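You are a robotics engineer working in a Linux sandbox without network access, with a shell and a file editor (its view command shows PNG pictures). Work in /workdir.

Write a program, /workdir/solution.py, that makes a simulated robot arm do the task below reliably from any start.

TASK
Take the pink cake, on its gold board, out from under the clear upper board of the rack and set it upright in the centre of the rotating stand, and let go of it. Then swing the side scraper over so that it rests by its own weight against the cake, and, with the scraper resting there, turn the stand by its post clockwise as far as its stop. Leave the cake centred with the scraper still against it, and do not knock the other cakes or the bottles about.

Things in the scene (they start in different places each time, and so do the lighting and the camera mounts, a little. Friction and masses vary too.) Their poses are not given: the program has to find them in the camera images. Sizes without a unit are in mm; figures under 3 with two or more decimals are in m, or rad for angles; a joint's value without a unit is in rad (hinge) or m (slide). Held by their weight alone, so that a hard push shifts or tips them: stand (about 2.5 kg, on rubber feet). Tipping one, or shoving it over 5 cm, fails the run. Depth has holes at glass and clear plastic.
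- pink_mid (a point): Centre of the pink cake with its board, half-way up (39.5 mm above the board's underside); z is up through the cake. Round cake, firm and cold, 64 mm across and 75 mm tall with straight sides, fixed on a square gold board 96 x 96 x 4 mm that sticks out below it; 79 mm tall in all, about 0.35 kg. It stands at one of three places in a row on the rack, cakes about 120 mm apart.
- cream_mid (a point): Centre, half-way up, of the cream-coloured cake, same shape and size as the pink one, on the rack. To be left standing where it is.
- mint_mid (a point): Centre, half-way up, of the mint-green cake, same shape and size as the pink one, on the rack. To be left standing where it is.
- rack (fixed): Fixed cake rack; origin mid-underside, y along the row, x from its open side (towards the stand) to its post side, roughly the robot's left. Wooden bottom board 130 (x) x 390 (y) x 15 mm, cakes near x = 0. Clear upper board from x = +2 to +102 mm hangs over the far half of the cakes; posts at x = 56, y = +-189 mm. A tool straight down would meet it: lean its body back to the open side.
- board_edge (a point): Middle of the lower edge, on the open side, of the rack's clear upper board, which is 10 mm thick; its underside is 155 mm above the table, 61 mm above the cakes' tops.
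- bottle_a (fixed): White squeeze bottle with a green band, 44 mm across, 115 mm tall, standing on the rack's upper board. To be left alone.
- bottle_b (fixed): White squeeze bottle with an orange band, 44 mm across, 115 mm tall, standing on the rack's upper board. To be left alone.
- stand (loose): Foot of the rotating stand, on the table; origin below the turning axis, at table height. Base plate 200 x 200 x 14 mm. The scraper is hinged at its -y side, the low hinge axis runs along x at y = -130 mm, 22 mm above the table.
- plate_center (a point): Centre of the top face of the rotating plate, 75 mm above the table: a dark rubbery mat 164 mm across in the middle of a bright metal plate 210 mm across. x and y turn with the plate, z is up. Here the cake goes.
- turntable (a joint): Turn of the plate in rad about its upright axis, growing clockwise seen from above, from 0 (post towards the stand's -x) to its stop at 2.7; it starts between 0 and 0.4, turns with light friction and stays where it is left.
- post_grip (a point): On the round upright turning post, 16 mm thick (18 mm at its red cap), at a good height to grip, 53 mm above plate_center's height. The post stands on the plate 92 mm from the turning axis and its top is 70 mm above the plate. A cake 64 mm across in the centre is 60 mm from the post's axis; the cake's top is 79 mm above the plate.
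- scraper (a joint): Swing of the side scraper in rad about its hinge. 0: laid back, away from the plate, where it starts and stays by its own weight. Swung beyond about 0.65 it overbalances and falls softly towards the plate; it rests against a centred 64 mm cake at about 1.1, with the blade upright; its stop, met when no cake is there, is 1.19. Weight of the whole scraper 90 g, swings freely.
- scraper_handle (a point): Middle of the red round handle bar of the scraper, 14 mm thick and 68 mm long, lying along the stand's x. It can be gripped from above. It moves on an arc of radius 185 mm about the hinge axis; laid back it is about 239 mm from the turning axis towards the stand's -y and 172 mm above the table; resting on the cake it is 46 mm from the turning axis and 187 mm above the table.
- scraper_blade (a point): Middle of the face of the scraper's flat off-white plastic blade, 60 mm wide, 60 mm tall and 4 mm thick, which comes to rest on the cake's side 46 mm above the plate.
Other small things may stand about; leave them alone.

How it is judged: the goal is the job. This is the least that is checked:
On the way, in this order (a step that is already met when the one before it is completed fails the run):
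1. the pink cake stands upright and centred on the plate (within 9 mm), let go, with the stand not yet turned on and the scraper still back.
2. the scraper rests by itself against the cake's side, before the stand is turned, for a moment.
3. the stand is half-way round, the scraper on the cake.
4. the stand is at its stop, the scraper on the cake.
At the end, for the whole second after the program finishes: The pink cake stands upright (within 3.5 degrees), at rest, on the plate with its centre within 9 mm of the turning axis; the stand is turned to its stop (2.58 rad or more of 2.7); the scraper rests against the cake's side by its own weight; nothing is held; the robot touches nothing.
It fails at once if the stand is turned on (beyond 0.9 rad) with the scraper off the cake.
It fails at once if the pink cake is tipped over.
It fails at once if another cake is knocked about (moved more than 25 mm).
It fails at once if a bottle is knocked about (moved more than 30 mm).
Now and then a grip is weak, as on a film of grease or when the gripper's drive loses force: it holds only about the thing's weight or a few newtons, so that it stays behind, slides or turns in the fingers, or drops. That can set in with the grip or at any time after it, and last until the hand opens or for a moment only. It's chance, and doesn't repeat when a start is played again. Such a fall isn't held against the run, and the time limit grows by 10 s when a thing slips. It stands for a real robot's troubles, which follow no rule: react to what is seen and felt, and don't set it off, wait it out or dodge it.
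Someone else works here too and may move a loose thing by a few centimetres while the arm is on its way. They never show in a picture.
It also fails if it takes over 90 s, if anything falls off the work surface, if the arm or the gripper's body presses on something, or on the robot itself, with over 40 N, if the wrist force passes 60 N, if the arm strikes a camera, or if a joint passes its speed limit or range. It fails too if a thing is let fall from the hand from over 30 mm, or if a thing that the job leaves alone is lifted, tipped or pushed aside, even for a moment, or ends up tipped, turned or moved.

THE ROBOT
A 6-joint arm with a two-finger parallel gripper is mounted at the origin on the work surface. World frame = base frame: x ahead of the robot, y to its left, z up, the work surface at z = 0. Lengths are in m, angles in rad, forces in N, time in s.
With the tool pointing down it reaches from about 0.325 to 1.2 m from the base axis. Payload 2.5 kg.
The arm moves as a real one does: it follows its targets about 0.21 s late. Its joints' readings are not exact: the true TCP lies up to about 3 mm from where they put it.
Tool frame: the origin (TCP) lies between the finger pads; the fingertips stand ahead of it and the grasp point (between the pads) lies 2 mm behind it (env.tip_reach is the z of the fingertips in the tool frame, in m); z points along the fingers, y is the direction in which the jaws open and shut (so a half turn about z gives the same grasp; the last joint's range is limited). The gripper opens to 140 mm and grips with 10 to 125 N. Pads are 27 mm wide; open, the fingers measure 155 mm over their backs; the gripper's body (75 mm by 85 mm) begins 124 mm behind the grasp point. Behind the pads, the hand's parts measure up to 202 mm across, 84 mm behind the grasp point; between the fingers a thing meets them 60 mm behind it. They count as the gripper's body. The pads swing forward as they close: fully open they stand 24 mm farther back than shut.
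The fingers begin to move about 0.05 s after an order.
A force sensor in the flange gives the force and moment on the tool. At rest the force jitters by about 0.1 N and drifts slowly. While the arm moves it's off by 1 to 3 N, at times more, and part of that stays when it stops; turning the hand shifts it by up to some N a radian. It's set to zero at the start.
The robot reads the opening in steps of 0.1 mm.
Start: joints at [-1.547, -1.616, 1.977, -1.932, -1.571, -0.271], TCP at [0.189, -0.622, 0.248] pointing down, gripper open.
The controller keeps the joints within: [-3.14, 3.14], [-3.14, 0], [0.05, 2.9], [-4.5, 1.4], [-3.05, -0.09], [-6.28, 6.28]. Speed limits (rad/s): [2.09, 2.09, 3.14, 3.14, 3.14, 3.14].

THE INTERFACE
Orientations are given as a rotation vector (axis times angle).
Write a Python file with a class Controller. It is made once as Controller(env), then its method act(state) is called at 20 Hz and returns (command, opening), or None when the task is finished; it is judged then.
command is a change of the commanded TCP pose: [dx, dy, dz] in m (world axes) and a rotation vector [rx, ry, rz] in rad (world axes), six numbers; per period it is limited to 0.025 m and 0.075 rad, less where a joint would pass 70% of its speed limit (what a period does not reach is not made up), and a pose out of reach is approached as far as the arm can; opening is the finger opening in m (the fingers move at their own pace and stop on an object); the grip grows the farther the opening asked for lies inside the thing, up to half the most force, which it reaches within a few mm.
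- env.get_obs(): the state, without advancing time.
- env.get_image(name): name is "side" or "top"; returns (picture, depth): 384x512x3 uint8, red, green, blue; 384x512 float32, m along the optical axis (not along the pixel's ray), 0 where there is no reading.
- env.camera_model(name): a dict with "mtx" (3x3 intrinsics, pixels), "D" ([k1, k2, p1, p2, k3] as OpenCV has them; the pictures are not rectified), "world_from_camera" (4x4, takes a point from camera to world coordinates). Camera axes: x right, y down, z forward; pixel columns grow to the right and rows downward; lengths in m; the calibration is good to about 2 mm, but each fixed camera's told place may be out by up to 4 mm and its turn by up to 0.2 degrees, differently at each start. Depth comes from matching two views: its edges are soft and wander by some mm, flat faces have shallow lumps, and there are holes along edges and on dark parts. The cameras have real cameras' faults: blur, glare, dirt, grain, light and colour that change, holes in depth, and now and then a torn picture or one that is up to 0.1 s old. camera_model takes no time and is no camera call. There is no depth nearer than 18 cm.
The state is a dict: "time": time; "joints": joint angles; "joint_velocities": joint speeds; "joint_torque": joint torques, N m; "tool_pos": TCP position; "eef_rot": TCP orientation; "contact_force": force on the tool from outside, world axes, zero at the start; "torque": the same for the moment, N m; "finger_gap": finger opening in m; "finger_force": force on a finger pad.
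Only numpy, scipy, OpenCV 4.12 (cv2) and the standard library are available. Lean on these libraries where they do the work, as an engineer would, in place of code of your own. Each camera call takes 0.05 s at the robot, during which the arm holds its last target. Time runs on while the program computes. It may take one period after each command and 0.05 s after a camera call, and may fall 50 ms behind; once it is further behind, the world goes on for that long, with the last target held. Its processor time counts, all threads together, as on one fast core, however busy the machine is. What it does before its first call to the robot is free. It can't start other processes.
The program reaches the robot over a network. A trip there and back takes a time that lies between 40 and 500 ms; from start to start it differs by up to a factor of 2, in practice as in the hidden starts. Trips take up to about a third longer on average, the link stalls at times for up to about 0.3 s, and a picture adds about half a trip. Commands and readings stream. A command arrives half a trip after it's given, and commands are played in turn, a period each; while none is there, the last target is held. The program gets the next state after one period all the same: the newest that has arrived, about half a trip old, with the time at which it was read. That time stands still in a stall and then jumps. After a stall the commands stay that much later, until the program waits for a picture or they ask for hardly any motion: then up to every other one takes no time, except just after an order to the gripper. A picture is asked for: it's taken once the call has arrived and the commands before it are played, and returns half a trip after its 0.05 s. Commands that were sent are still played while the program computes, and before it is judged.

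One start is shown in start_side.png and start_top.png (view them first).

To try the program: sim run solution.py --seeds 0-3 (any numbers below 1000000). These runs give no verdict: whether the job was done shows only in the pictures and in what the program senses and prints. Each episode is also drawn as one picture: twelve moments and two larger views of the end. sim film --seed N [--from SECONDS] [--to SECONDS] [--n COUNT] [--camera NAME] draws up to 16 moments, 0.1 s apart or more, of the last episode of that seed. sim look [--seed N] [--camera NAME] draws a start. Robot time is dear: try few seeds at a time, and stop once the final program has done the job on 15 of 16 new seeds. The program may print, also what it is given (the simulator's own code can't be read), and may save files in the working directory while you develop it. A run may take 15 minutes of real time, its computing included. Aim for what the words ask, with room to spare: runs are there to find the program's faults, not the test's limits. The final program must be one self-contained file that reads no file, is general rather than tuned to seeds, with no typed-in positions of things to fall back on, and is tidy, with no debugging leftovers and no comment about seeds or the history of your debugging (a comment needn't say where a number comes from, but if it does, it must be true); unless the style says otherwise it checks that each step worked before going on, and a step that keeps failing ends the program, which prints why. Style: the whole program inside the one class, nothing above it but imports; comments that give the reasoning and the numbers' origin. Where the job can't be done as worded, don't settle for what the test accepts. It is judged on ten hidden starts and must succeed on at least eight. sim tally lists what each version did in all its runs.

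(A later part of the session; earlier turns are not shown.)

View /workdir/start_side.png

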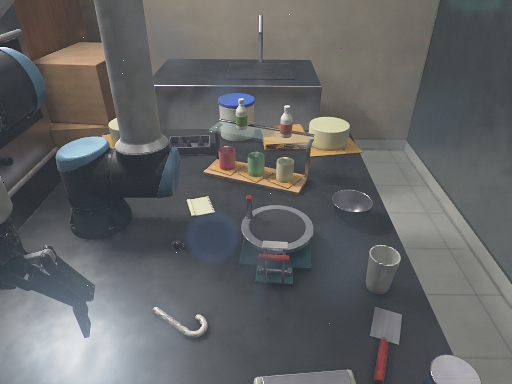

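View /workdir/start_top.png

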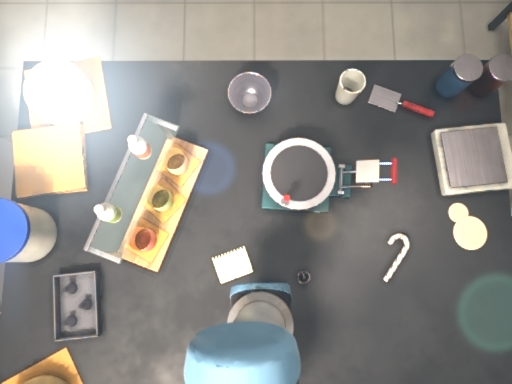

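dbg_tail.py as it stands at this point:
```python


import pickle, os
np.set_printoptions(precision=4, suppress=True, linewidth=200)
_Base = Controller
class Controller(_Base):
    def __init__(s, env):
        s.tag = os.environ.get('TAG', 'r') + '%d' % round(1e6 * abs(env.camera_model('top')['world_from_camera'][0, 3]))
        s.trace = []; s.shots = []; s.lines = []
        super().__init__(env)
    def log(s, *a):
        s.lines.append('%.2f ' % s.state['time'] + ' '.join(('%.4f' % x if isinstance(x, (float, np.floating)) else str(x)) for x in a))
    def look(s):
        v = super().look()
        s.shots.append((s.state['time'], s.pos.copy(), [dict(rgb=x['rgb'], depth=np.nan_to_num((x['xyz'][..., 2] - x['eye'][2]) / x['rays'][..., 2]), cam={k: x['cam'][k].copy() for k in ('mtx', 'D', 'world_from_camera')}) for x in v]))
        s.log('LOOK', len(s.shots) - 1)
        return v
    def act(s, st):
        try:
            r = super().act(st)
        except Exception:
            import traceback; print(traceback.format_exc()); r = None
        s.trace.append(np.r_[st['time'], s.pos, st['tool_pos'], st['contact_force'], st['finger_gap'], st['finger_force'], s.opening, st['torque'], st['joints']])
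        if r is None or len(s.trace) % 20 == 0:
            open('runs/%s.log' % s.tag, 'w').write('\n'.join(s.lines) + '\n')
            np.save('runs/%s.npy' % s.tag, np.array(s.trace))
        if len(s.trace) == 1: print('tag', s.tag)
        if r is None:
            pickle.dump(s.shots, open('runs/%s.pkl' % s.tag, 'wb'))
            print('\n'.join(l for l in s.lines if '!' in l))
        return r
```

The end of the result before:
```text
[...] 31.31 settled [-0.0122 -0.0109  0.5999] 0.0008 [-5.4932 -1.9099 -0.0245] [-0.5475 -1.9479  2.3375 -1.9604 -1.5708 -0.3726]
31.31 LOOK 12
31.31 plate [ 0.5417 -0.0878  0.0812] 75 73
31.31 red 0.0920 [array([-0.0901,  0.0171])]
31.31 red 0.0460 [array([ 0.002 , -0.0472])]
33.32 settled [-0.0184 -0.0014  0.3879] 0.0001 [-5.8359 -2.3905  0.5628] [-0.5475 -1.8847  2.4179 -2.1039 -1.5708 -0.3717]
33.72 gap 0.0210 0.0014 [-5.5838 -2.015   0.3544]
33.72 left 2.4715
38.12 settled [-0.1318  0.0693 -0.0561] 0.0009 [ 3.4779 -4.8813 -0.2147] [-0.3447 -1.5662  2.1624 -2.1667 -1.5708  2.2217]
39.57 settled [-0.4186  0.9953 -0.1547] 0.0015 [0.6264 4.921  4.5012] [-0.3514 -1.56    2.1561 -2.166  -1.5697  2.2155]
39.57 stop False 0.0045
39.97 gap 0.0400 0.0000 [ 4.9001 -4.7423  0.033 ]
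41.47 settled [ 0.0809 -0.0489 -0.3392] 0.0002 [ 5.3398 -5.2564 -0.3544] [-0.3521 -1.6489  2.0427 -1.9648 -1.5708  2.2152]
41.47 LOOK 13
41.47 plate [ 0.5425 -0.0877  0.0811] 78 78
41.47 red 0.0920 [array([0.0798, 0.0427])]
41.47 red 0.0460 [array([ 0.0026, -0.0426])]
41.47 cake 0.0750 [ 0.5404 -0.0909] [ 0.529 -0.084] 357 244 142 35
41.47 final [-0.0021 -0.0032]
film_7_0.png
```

View /workdir/pics/film_7_0.png

```bash
cd /workdir; cat > shots.py <<'E'
import pickle,sys,numpy as np,cv2
sh=pickle.load(open('runs/%s.pkl'%sys.argv[1],'rb'));ids=[int(a) for a in sys.argv[2:]]
tiles=[]
for i in ids:
    t,p,vs=sh[i];col=[]
    for v in vs:
        T=np.linalg.inv(v['cam']['world_from_camera']);q=np.r_[p[:2],.12,1];q=v['cam']['mtx']@(T@q)[:3];u,w=q[:2]/q[2]
        c=cv2.getRectSubPix(v['rgb'][...,::-1].copy(),(150,130),(float(u),float(w)));c=cv2.resize(c,None,fx=3,fy=3,interpolation=cv2.INTER_CUBIC)
        cv2.putText(c,'%d t=%.1f'%(i,t),(5,20),0,.7,(0,255,255),2);col.append(c)
    tiles.append(np.vstack(col))
while len(tiles)%4 and len(tiles)>4: tiles.append(tiles[0]*0)
cv2.imwrite('a.png',np.vstack([np.hstack(tiles[i:i+4]) for i in range(0,len(tiles),4)]))
E
python3 shots.py r313988 3 5 6 7 9 10 12 13
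cat > tr.py <<'E'
import numpy as np,sys
np.set_printoptions(precision=1,suppress=True,linewidth=200)
a=np.load('runs/%s.npy'%sys.argv[1]);st=int(sys.argv[4]) if len(sys.argv)>4 else 1
for r in a[(a[:,0]>=float(sys.argv[2]))&(a[:,0]<=float(sys.argv[3]))][::st]:
    print('%.2f'%r[0],r[1:4]*1e3,(r[4:7]-r[1:4])*1e3,'F',r[7:10],'gap %.1f ff %.1f op %.0f'%(r[10]*1e3,r[11],r[12]*1e3),'M',r[13:16]*100)
E
python3 tr.py r313988 7.3 11.5 2; python3 tr.py r313988 14.4 16.2;python3 tr.py r313988 23.5 27.5 4; python3 tr.py r313988 33.5 38.5 4; python3 tr.py r313988 38.8 40
```

View /workdir/a.png

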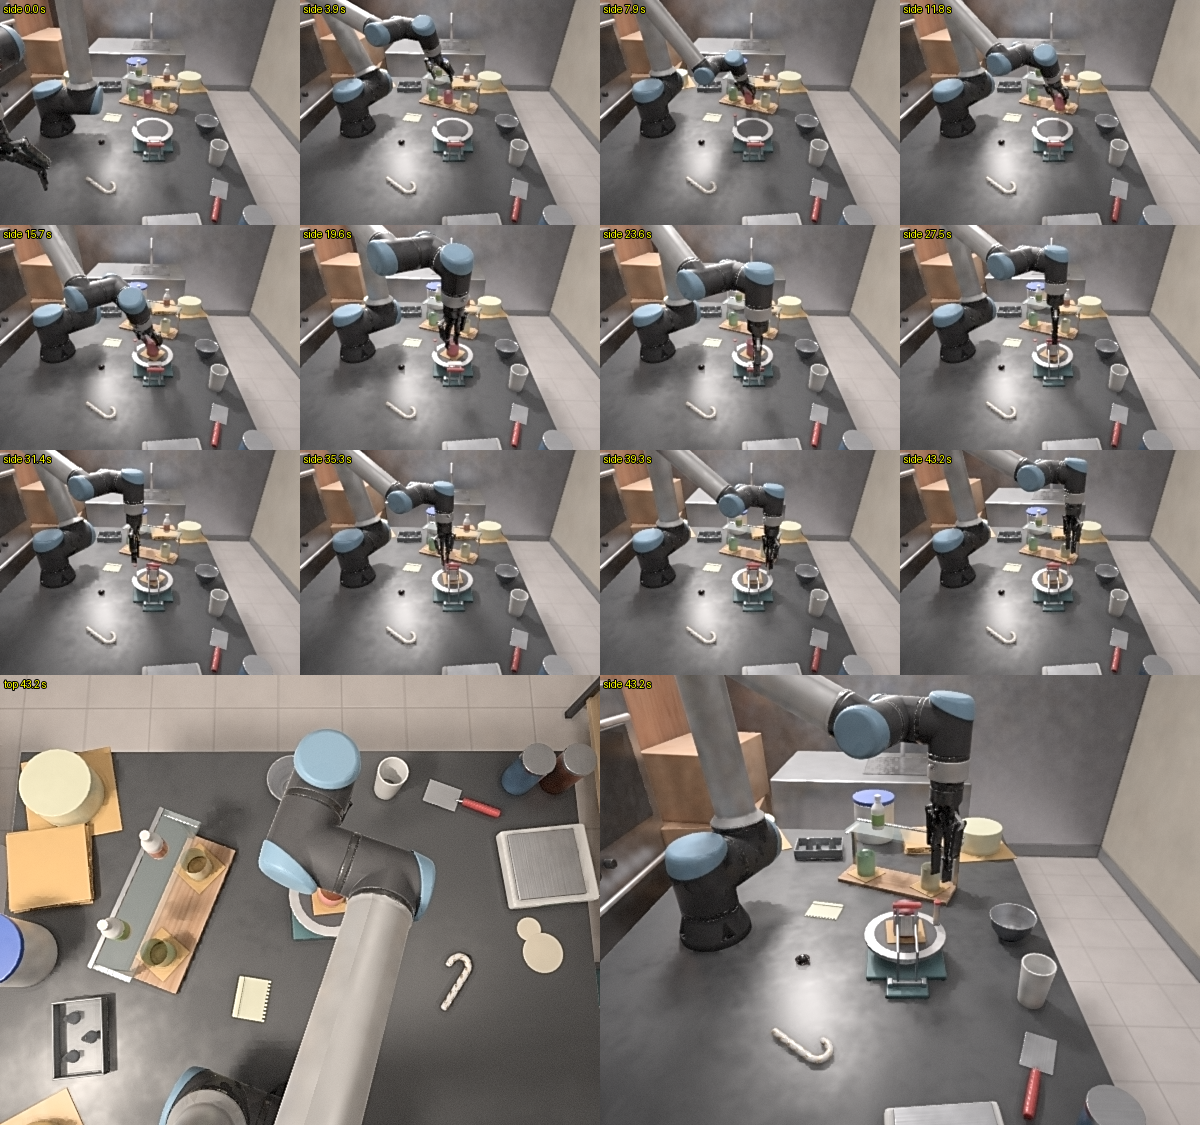

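```text
7.57 [509.2 289.6  62. ] [ 0. -0.  0.] F [ 3.3 -2.6  3.3] gap 100.0 ff 0.0 op 50 M [-122.6   31.3   -7.2]
7.67 [509.2 289.6  62. ] [ 0. -0.  0.] F [ 3.4 -2.4  2.6] gap 90.1 ff 0.0 op 50 M [-121.2   32.2   -7.4]
7.77 [509.2 289.6  62. ] [-0.1  0.   0. ] F [ 3.4 -2.5  3. ] gap 65.2 ff 0.0 op 50 M [-124.9   31.9   -7.8]
7.87 [509.2 289.6  62. ] [0.4 0.1 0.4] F [ 3.2 -2.5  7.7] gap 61.9 ff 62.5 op 50 M [-41.2  18.6  -3.6]
7.97 [509.2 289.6  64.4] [ 0.3  0.  -2.1] F [ 3.2 -2.5  7.6] gap 61.9 ff 62.5 op 50 M [-42.   17.5  -6.6]
8.07 [509.2 289.6  69.2] [ 0.4  0.  -6.8] F [ 4.3 -1.7  5.1] gap 61.9 ff 62.7 op 50 M [-69.9  -1.9 -22.1]
8.17 [509.2 289.6  73.4] [ -0.2  -0.1 -10.6] F [ 2.7 -2.4 -1.2] gap 61.9 ff 63.3 op 50 M [-192.2   63.7   -5.5]
8.27 [509.2 289.6  74. ] [-0.4 -0.1 -8.8] F [ 3.3 -2.3 -1.3] gap 61.9 ff 63.3 op 50 M [-189.9   59.8   -7. ]
8.37 [509.2 289.6  74. ] [-0.3 -0.1 -5.2] F [ 3.  -3.3 -1.2] gap 61.9 ff 63.3 op 50 M [-185.8   57.9   -6.1]
8.47 [509.2 289.6  74. ] [-0.2 -0.  -2.5] F [ 2.9 -2.6 -0.8] gap 61.9 ff 63.3 op 50 M [-184.6   57.2   -7.5]
8.57 [509.2 289.6  74. ] [-0.2 -0.1 -1.2] F [ 3.6 -2.3 -1.2] gap 61.9 ff 63.3 op 50 M [-186.1   58.6   -6.7]
8.67 [509.1 289.2  74. ] [-0.1  0.3 -0.7] F [ 3.2 -2.8 -1.4] gap 61.9 ff 63.3 op 50 M [-187.    57.7   -7.6]
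8.77 [507.1 284.3  74.7] [ 1.8  5.2 -1.1] F [ 3.4 -2.4 -1.4] gap 61.9 ff 63.3 op 50 M [-187.3   58.9   -6.8]
8.87 [502.5 272.8  76.2] [ 6.4 16.5 -2.5] F [ 3.2 -2.1 -1.6] gap 61.9 ff 63.3 op 50 M [-182.4   56.7   -6.6]
8.97 [497.1 259.3  77.9] [11. 28. -4.] F [ 3.1 -2.3 -0.5] gap 61.9 ff 63.3 op 50 M [-173.9   54.    -6.4]
9.07 [491.8 246.1  80.5] [13.8 35.2 -5.8] F [ 3.  -2.  -0.8] gap 61.9 ff 63.3 op 50 M [-174.5   53.8   -7.6]
9.17 [486.8 233.6  85.6] [14.9 37.6 -9.6] F [ 3.9 -1.9 -1.2] gap 61.9 ff 63.3 op 50 M [-179.3   56.2   -5.7]
9.27 [482.  221.7  92.4] [ 15.1  37.7 -14.4] F [ 4.4 -2.1 -1. ] gap 61.9 ff 63.3 op 50 M [-186.2   57.4   -7.3]
9.37 [477.3 209.7  99.2] [ 14.9  37.2 -18.1] F [ 3.5 -2.1 -1.5] gap 61.9 ff 63.3 op 50 M [-189.6   59.7   -6.9]
9.45 [472.8 197.8 106. ] [ 15.3  38.8 -20.9] F [ 3.6 -2.  -0.4] gap 61.9 ff 63.3 op 50 M [-188.    59.1   -7.6]
9.57 [473.1 186.8 111.7] [  9.5  35.6 -19.6] F [ 3.9 -2.6 -0.8] gap 61.9 ff 63.3 op 50 M [-185.7   59.4   -7.2]
9.67 [481.2 177.3 115.4] [ -2.9  34.1 -17.4] F [ 3.3 -3.  -0. ] gap 61.9 ff 63.3 op 50 M [-186.    61.1   -4.7]
9.77 [492.3 168.4 118.5] [-17.1  32.5 -14.7] F [ 2.1 -1.6 -0.7] gap 61.9 ff 63.3 op 50 M [-186.    71.4    1.1]
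9.87 [503.4 159.5 121.5] [-27.6  31.2 -12.6] F [ 1.6 -2.4 -1.2] gap 61.9 ff 63.3 op 50 M [-185.3   75.8    3. ]
9.97 [514.6 150.6 124.6] [-33.3  30.5 -11.4] F [ 0.6 -1.8 -2. ] gap 61.9 ff 63.3 op 50 M [-185.8   69.4   -1.2]
10.07 [525.7 141.7 127.6] [-35.8  30.2 -10.7] F [ 2.9 -1.5 -1.7] gap 61.9 ff 63.3 op 50 M [-185.9   63.2   -4.5]
10.17 [536.9 132.8 130.6] [-36.9  30.  -10.4] F [ 2.1 -0.9 -1.3] gap 61.9 ff 63.3 op 50 M [-186.3   61.1   -5.4]
10.27 [548.1 123.9 133.7] [-37.3  30.  -10.3] F [ 1.8 -2.4 -1.6] gap 61.9 ff 63.3 op 50 M [-185.9   62.1   -6.1]
10.37 [559.2 115.  136.7] [-37.5  30.  -10.3] F [ 3.  -3.2 -1.7] gap 61.9 ff 63.3 op 50 M [-184.2   61.    -6.1]
10.47 [570.1 106.3 139.6] [-37.3  29.7 -10.2] F [ 3.9 -1.4 -0.9] gap 61.9 ff 63.3 op 50 M [-185.1   59.3   -6.9]
10.57 [577.2 100.7 141.6] [-33.2  26.5  -9.1] F [ 3.  -3.  -0.7] gap 61.9 ff 63.3 op 50 M [-186.3   59.2   -7.2]
10.67 [578.8  99.4 142. ] [-23.7  18.9  -6.5] F [ 4.1 -3.1  0.6] gap 61.9 ff 63.3 op 50 M [-188.    56.2   -8.1]
10.77 [578.8  99.4 142. ] [-13.5  10.7  -3.7] F [ 2.6 -3.3 -0.1] gap 61.9 ff 63.3 op 50 M [-191.4   48.9  -14.6]
10.87 [578.8  99.4 142. ] [-6.4  5.  -1.8] F [ 3.  -3.4 -0.8] gap 61.9 ff 63.3 op 50 M [-194.9   48.1  -16.2]
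10.97 [578.8  99.4 142. ] [-2.8  2.  -0.9] F [ 3.6 -2.3 -1.1] gap 61.9 ff 63.3 op 50 M [-189.2   52.6  -11.5]
11.07 [578.8  99.4 142. ] [-1.2  0.8 -0.5] F [ 3.3 -2.2 -1.2] gap 61.9 ff 63.3 op 50 M [-188.4   57.4   -8.5]
11.44 [578.4  97.4 141.9] [ 0.1  2.1 -0.3] F [ 2.7 -2.4 -1.4] gap 61.9 ff 63.3 op 50 M [-186.    60.4   -6.9]
14.40 [537.4 -84.3 126.6] [-0.   0.1  0.5] F [ 3.6 -2.8 -0.7] gap 61.9 ff 63.3 op 50 M [-186.6   60.1   -7.7]
14.45 [537.4 -84.3 126.4] [-0.1  0.1  0.6] F [ 3.2 -2.7 -0.5] gap 61.9 ff 63.3 op 50 M [-186.    59.    -8.3]
14.50 [537.4 -84.3 126.1] [-0.1  0.1  0.8] F [ 3.3 -2.4 -0.4] gap 61.9 ff 63.3 op 50 M [-185.8   59.1   -9. ]
14.55 [537.4 -84.3 125.9] [-0.2  0.1  0.9] F [ 3.2 -2.6 -0.3] gap 61.9 ff 63.3 op 50 M [-186.    58.5   -6.8]
14.60 [537.4 -84.3 125.7] [-0.2  0.1  1. ] F [ 3.4 -2.3 -0.3] gap 61.9 ff 63.3 op 50 M [-185.5   57.4   -8.2]
14.65 [537.4 -84.3 125.4] [-0.2  0.1  1.1] F [ 3.3 -2.8 -0.5] gap 61.9 ff 63.3 op 50 M [-186.2   58.5   -6.7]
14.70 [537.4 -84.3 125.2] [-0.2  0.1  1.2] F [ 3.5 -2.7 -0.4] gap 61.9 ff 63.3 op 50 M [-184.9   58.2   -7.3]
14.75 [537.4 -84.3 124.9] [-0.2  0.1  1.2] F [ 3.1 -2.8 -0.5] gap 61.9 ff 63.3 op 50 M [-186.6   57.5   -7.6]
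14.80 [537.4 -84.3 124.7] [-0.2  0.1  1.2] F [ 3.2 -2.7 -0.6] gap 61.9 ff 63.3 op 50 M [-186.1   56.8   -7.6]
14.85 [537.4 -84.3 124.4] [-0.2  0.1  1.3] F [ 3.3 -2.8 -0.5] gap 61.9 ff 63.3 op 50 M [-186.8   58.3   -7.6]
14.90 [537.4 -84.3 124.2] [-0.2  0.1  1.3] F [ 3.1 -2.8 -0.6] gap 61.9 ff 63.3 op 50 M [-185.    59.1   -7.8]
14.95 [537.4 -84.3 124. ] [-0.2  0.1  1.3] F [ 3.2 -2.6 -0.7] gap 61.9 ff 63.3 op 50 M [-186.    58.5   -6.7]
15.00 [537.4 -84.3 123.7] [-0.2  0.1  1.3] F [ 3.2 -2.7 -0.7] gap 61.9 ff 63.3 op 50 M [-185.7   58.4   -8. ]
15.05 [537.4 -84.3 123.5] [-0.2  0.1  1.3] F [ 3.3 -2.8 -0.1] gap 61.9 ff 63.3 op 50 M [-184.5   56.6   -9.4]
15.10 [537.4 -84.3 123.2] [-0.2  0.1  1.3] F [ 3.4 -2.2 -0.2] gap 61.9 ff 63.3 op 50 M [-186.5   58.4   -6.3]
15.15 [537.4 -84.3 123. ] [-0.2  0.1  1.3] F [ 2.6 -2.4 -0.5] gap 61.9 ff 63.3 op 50 M [-185.1   58.8   -6.9]
15.20 [537.4 -84.3 122.7] [-0.2  0.1  1.3] F [ 3.  -2.9 -0.3] gap 61.9 ff 63.3 op 50 M [-185.3   58.7   -6.7]
15.25 [537.4 -84.3 122.5] [-0.2  0.1  1.3] F [ 3.3 -2.4 -0.2] gap 61.9 ff 63.3 op 50 M [-185.2   58.6   -8.2]
15.30 [537.4 -84.3 122.2] [-0.2  0.1  1.3] F [ 3.3 -2.7 -0.5] gap 61.9 ff 63.3 op 50 M [-185.2   57.3   -7.4]
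15.35 [537.4 -84.3 122. ] [-0.2  0.1  1.3] F [ 3.3 -2.9 -0.4] gap 61.9 ff 63.3 op 50 M [-185.6   58.4   -6.9]
15.40 [537.4 -84.3 122. ] [-0.2  0.1  1.1] F [ 2.6 -3.   2.6] gap 61.9 ff 63.4 op 50 M [-128.2   60.3    1.6]
15.45 [537.4 -84.3 122. ] [-0.1  0.1  1. ] F [ 1.9 -2.1  7.8] gap 61.9 ff 63.6 op 50 M [-12.8  83.8  24.1]
15.50 [537.4 -84.3 122. ] [0.  0.  0.9] F [ 1.  -2.3 11.8] gap 61.9 ff 63.9 op 50 M [72.9 96.7 38.5]
15.55 [537.4 -84.3 122. ] [ 0.2 -0.   0.9] F [ 0.1 -2.1 15.1] gap 61.9 ff 64.1 op 50 M [148.1 107.3  51.8]
15.60 [537.4 -84.3 122. ] [ 0.3 -0.1  0.8] F [-0.2 -1.9 17.9] gap 61.9 ff 64.2 op 50 M [200.7 112.3  59.1]
15.65 [537.4 -84.3 122. ] [ 0.4 -0.1  0.8] F [-0.1 -1.5 19. ] gap 61.9 ff 64.3 op 100 M [232.5 116.1  64. ]
15.70 [537.4 -84.3 122. ] [ 0.4 -0.1  0.8] F [-0.6 -1.  20.2] gap 61.9 ff 64.4 op 100 M [255.3 117.4  67.6]
15.75 [537.4 -84.3 122. ] [ 0.4 -0.1  0.8] F [-0.3 -1.1 20.4] gap 61.9 ff 64.4 op 100 M [265.7 120.1  70.6]
15.80 [537.4 -84.3 122. ] [ 0.2 -0.1  0.4] F [ 3.1 -2.3  3.1] gap 69.8 ff 0.0 op 100 M [-122.6   34.    -6.2]
15.85 [537.4 -84.3 122. ] [ 0.1 -0.1  0.2] F [ 3.  -2.4  3.4] gap 82.2 ff 0.0 op 100 M [-121.6   34.2   -6. ]
15.90 [537.4 -84.3 122. ] [ 0.  -0.   0.1] F [ 3.1 -2.6  3.3] gap 94.6 ff 0.0 op 100 M [-122.4   33.1   -7.3]
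15.95 [537.4 -84.3 122. ] [ 0. -0.  0.] F [ 3.2 -2.2  3.3] gap 99.8 ff 0.0 op 100 M [-121.2   32.6   -6.9]
16.00 [537.4 -84.3 122. ] [ 0. -0.  0.] F [ 3.3 -2.4  3.3] gap 99.9 ff 0.0 op 100 M [-120.4   33.    -6.6]
16.05 [537.4 -84.5 122.3] [ 0.1  0.2 -0.3] F [ 2.8 -2.4  3.1] gap 99.9 ff 0.0 op 100 M [-121.    31.9   -6.8]
16.10 [537.  -85.3 123.7] [ 0.4  1.  -1.7] F [ 3.5 -2.3  3.5] gap 99.9 ff 0.0 op 100 M [-121.    33.1   -7.7]
16.15 [536.3 -87.1 126.7] [ 1.1  2.7 -4.7] F [ 3.  -2.5  3.2] gap 99.9 ff 0.0 op 100 M [-121.2   32.5   -6.6]
16.20 [535.2 -89.8 131.4] [ 2.2  5.5 -9.4] F [ 3.1 -2.5  3. ] gap 99.9 ff 0.0 op 100 M [-121.    34.3   -7. ]
23.72 [ 554.5 -325.8  176.7] [ 0. -0.  0.] F [-7.  -3.1  0.4] gap 36.0 ff 0.0 op 19 M [-12.   23.    5.8]
23.92 [ 554.5 -325.8  176.7] [0. 0. 0.] F [-7.  -3.   0.4] gap 19.0 ff 0.2 op 19 M [ 5.3 24.1  6.5]
24.06 [ 554.4 -323.8  178.1] [ 0.1 -2.1 -1.4] F [-7.  -3.   0.4] gap 19.0 ff 0.2 op 19 M [ 3.7 25.   7.5]
24.32 [ 553.7 -311.   186.3] [  0.8 -14.7  -9.6] F [-7.  -2.7  0.3] gap 19.0 ff 0.2 op 19 M [ 4.9 23.5  5.6]
24.52 [ 553.  -297.2  193.7] [  1.4 -27.9 -16.6] F [-7.3 -4.1  0.2] gap 19.0 ff 0.0 op 19 M [-17.   23.8   4.9]
24.72 [ 552.2 -282.8  199.9] [  1.9 -34.9 -17.8] F [-8.3 -5.3  0.1] gap 19.0 ff 0.4 op 19 M [-47.5  31.9   8.2]
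24.92 [ 551.4 -267.9  204.8] [  2.1 -37.3 -15.3] F [-6.6 -4.3  0.1] gap 19.0 ff 0.3 op 19 M [-38.4  23.    5.9]
25.12 [ 550.6 -252.7  208.5] [  2.2 -38.7 -12.2] F [-7.1 -4.6 -0.3] gap 19.0 ff 0.2 op 19 M [-29.6  22.6   5.6]
25.32 [ 549.8 -237.2  210.8] [  2.2 -39.5  -8.9] F [-7.2 -4.5  0.3] gap 19.0 ff 0.2 op 19 M [-23.7  23.9   7.2]
25.52 [ 549.  -221.6  211.9] [  2.2 -40.1  -5.5] F [-6.4 -4.7 -0.8] gap 19.0 ff 0.1 op 19 M [-22.6  25.1   5. ]
25.72 [ 548.1 -205.9  211.6] [  2.3 -40.5  -2.1] F [-8.  -3.3  0.1] gap 19.0 ff 0.1 op 19 M [-18.2  25.4   6.6]
25.92 [ 547.3 -190.3  209.9] [  2.3 -40.5   1.3] F [-6.7 -3.7 -0.3] gap 19.0 ff 0.0 op 19 M [-15.6  23.5   5.8]
26.12 [ 546.5 -174.9  207. ] [  2.3 -40.2   4.7] F [-6.4 -4.6  0.3] gap 19.0 ff 0.0 op 19 M [-14.6  24.2   6. ]
26.32 [ 545.7 -159.8  202.8] [  2.2 -39.7   8.1] F [-6.9 -4.3 -0.3] gap 19.0 ff 0.0 op 19 M [-14.   23.3   6.1]
26.52 [ 545.  -145.6  197.5] [  2.1 -38.4  11.2] F [-7.  -2.7 -0.2] gap 19.0 ff 0.1 op 19 M [-7.8 23.1  4.8]
26.72 [ 544.8 -143.3  196.5] [  1.4 -25.4   8.7] F [-7.2 -3.8 -0.1] gap 19.0 ff 0.1 op 19 M [-10.   23.6   5.4]
26.92 [ 544.8 -143.3  196.5] [  0.7 -10.7   4. ] F [-6.9 -2.8 -0.5] gap 19.0 ff 0.1 op 19 M [-6.  23.7  6. ]
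26.92 [ 544.8 -143.3  196.5] [  0.7 -10.7   4. ] F [-6.9 -2.8 -0.5] gap 19.0 ff 0.1 op 19 M [-6.  23.7  6. ]
33.52 [451.3 -71.3 130. ] [ 0.  -0.   0.1] F [-6.   2.1  2.9] gap 24.8 ff 3.6 op 21 M [191.7   6.5   2.3]
33.72 [451.4 -70.6 130. ] [-0.1 -0.8  0. ] F [-5.6 -2.   0.4] gap 21.0 ff 0.0 op 21 M [-8.4 20.6  4.8]
33.92 [454.2 -59.8 130. ] [ -2.8 -11.3   0. ] F [-6.3 -3.6  0.8] gap 21.0 ff 0.4 op 21 M [-37.2  29.8   5.5]
34.12 [458.5 -48.7 130. ] [ -5.6 -16.3   0. ] F [-7.2 -3.2  0.6] gap 21.0 ff 0.5 op 21 M [-36.3  66.    3.1]
34.32 [464.2 -38.3 130. ] [ -8.  -16.4  -0.1] F [-6.8 -2.8 -1.5] gap 21.0 ff 0.5 op 21 M [-27.5  65.7   1.9]
34.52 [471.1 -28.7 130. ] [-10.1 -15.4  -0.1] F [-5.6 -0.6  0.5] gap 21.0 ff 0.5 op 21 M [-17.2  63.8   2.1]
34.72 [479.3 -20.  130. ] [-12.  -14.   -0.1] F [-5.2 -1.2  0.4] gap 21.0 ff 0.5 op 21 M [-12.5  58.4   1.8]
34.92 [488.5 -12.5 130. ] [-13.7 -12.4  -0.1] F [-4.9  0.3 -1.3] gap 21.0 ff 0.5 op 21 M [-20.8  37.3   0.8]
35.12 [498.6  -6.3 130. ] [-15.1 -10.5  -0. ] F [-2.6 -2.  -0.8] gap 21.0 ff 0.4 op 21 M [-31.5  22.5   2.5]
35.32 [509.4  -1.4 130. ] [-16.3  -8.6   0.1] F [-2.7 -1.4  0.5] gap 21.0 ff 0.4 op 21 M [-36.8  16.7   1.5]
35.52 [520.8   2.1 130. ] [-17.2  -6.4   0.1] F [-1.7 -1.3  0.4] gap 21.0 ff 0.4 op 21 M [-34.4  17.6   2.3]
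35.72 [532.5   4.1 130. ] [-18.   -4.1   0. ] F [-1.5 -0.2 -0.2] gap 21.0 ff 0.4 op 21 M [-33.5  20.8   0.5]
35.92 [544.4   4.5 130. ] [-18.3  -1.7   0. ] F [-0.7 -1.   0.6] gap 21.0 ff 0.4 op 21 M [-30.9  21.    0.5]
36.12 [556.2   3.4 130. ] [-18.4   0.7   0. ] F [-0.4 -1.6  0.4] gap 21.0 ff 0.4 op 21 M [-29.9  22.8   0.9]
36.32 [567.8   0.8 130. ] [-18.2   3.    0. ] F [ 1.2 -2.4  0.1] gap 21.0 ff 0.4 op 21 M [-27.7  23.4   0.7]
36.52 [578.9  -3.2 130. ] [-17.6   5.3   0. ] F [ 3.1 -2.3 -0.5] gap 21.0 ff 0.4 op 21 M [-24.4  24.5   0.6]
36.72 [589.5  -8.7 130. ] [-16.8   7.6  -0. ] F [ 1.7 -2.4 -0.4] gap 21.0 ff 0.4 op 21 M [-21.2  24.5   2.7]
36.92 [599.2 -15.5 130. ] [-15.7   9.7  -0. ] F [ 3.2 -1.8 -0.3] gap 21.0 ff 0.4 op 21 M [-19.3  22.8   1. ]
37.12 [608.  -23.5 130. ] [-14.3  11.7  -0.1] F [ 2.7 -3.4 -0.1] gap 21.0 ff 0.4 op 21 M [-15.7  22.4   3.3]
37.32 [615.7 -32.6 130. ] [-12.7  13.4  -0. ] F [ 3.4 -4.1 -0.2] gap 21.0 ff 0.4 op 21 M [-13.7  24.7   2.6]
37.52 [619.1 -37.4 130. ] [-7.8  9.8 -0. ] F [ 3.5 -5.2 -0.7] gap 21.0 ff 0.4 op 21 M [-10.6  22.7   3.3]
37.72 [619.1 -37.4 130. ] [-1.9  2.4 -0.1] F [ 4.  -5.3  0.2] gap 21.0 ff 0.3 op 21 M [-17.    9.2   2.6]
37.92 [619.1 -37.4 130. ] [-0.4  0.4 -0.1] F [ 3.6 -4.9  0.3] gap 21.0 ff 0.3 op 21 M [-12.   12.1   3.4]
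38.12 [619.2 -37.5 130. ] [-0.2  0.2 -0.1] F [ 3.5 -4.9 -0.2] gap 21.0 ff 0.3 op 21 M [-13.   13.2   4. ]
38.32 [619.8 -38.6 130. ] [-0.8  1.1 -0.1] F [ 3.9 -4.6  0. ] gap 21.0 ff 0.3 op 21 M [-11.9  13.6   3.5]
38.82 [621.4 -41.1 130. ] [-1.   1.6 -0. ] F [ 5.  -3.7 -0.6] gap 21.0 ff 0.4 op 21 M [ 13.4 -21.5   0.8]
38.87 [621.5 -41.3 130. ] [-1.   1.6 -0. ] F [ 4.8 -3.9 -0.3] gap 21.0 ff 0.4 op 21 M [ 14.3 -23.    2.2]
38.92 [621.6 -41.6 130. ] [-1.   1.7 -0. ] F [ 5.1 -4.  -0.2] gap 21.0 ff 0.4 op 21 M [ 13.9 -22.4   3.5]
38.97 [621.8 -41.8 130. ] [-0.9  1.7 -0. ] F [ 5.2 -3.6 -0.4] gap 21.0 ff 0.4 op 21 M [ 14.4 -24.2   2.1]
39.02 [621.9 -42.1 130. ] [-0.9  1.7 -0. ] F [ 5.  -3.8 -0.2] gap 21.0 ff 0.4 op 21 M [ 14.3 -25.4   2.6]
39.07 [622.1 -42.4 130. ] [-0.9  1.7 -0. ] F [ 5.  -3.7 -0. ] gap 21.0 ff 0.4 op 21 M [ 14.2 -22.5   2.6]
39.12 [622.2 -42.6 130. ] [-0.9  1.7 -0. ] F [ 4.8 -3.5 -0.3] gap 21.0 ff 0.4 op 21 M [ 16.  -24.4   2.3]
39.17 [622.4 -42.9 130. ] [-0.9  1.7 -0. ] F [ 4.5 -3.2 -0.3] gap 21.0 ff 0.4 op 21 M [ 16.8 -24.1   2.5]
39.22 [622.5 -43.1 130. ] [-0.9  1.7 -0. ] F [ 4.4 -3.4 -0.1] gap 21.0 ff 0.4 op 21 M [ 15.6 -23.7   2.5]
39.27 [622.7 -43.4 130. ] [-0.9  1.7 -0. ] F [ 3.7 -1.3  0.4] gap 21.0 ff 1.6 op 21 M [94.1 11.2  0.9]
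39.32 [622.7 -43.4 130. ] [-0.8  1.6 -0.1] F [2.6 0.4 2. ] gap 21.0 ff 2.7 op 21 M [159.5  46.1   1.6]
39.37 [622.7 -43.4 130. ] [-0.7  1.5 -0.1] F [1.6 2.3 3.3] gap 21.0 ff 3.8 op 21 M [223.4  86.2   1.3]
39.42 [622.7 -43.4 130. ] [-0.7  1.4 -0.2] F [0.4 4.2 4.6] gap 21.0 ff 4.9 op 21 M [287.3 126.3   1.4]
39.47 [622.7 -43.4 130. ] [-0.6  1.3 -0.2] F [-0.6  6.   5.9] gap 21.1 ff 6.0 op 21 M [344.9 162.9  -0.7]
39.52 [622.7 -43.4 130. ] [-0.5  1.1 -0.2] F [0.1 4.9 4.9] gap 21.1 ff 5.2 op 21 M [303.6 126.5   0.3]
39.57 [622.7 -43.4 130. ] [-0.4  1.  -0.2] F [0.6 4.9 4.5] gap 21.0 ff 5.1 op 40 M [305.6 118.   -0.6]
39.62 [622.7 -43.4 130. ] [-0.3  0.9 -0.1] F [1.3 4.8 5.3] gap 21.0 ff 5.1 op 40 M [306.5 116.7  -0. ]
39.67 [622.7 -43.4 130. ] [-0.3  0.8 -0.2] F [0.8 4.7 4.8] gap 21.0 ff 5.1 op 40 M [308.2 114.7  -0.1]
39.72 [622.7 -43.4 130. ] [-0.1  0.4 -0. ] F [ 5.2 -5.1  0.1] gap 29.0 ff 0.0 op 40 M [-20.7 -18.    3.1]
39.77 [622.7 -43.4 130. ] [-0.   0.1  0. ] F [ 4.7 -5.   0.1] gap 39.1 ff 0.0 op 40 M [-19.8 -18.5   2.4]
39.82 [622.7 -43.4 130. ] [-0.  0.  0.] F [ 4.9 -4.8  0.4] gap 39.9 ff 0.0 op 40 M [-19.1 -18.4   5. ]
39.87 [622.7 -43.4 130. ] [0. 0. 0.] F [ 4.7 -4.9  0.1] gap 40.0 ff 0.0 op 40 M [-17.6 -17.7   3.6]
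39.92 [622.7 -43.4 130. ] [0. 0. 0.] F [ 5.1 -4.6  0.1] gap 40.0 ff 0.0 op 40 M [-16.8 -17.1   3.6]
39.97 [622.7 -43.4 130.5] [ 0.  -0.  -0.5] F [ 4.9 -4.7  0. ] gap 40.0 ff 0.0 op 40 M [-17.9 -16.3   3.5]
```

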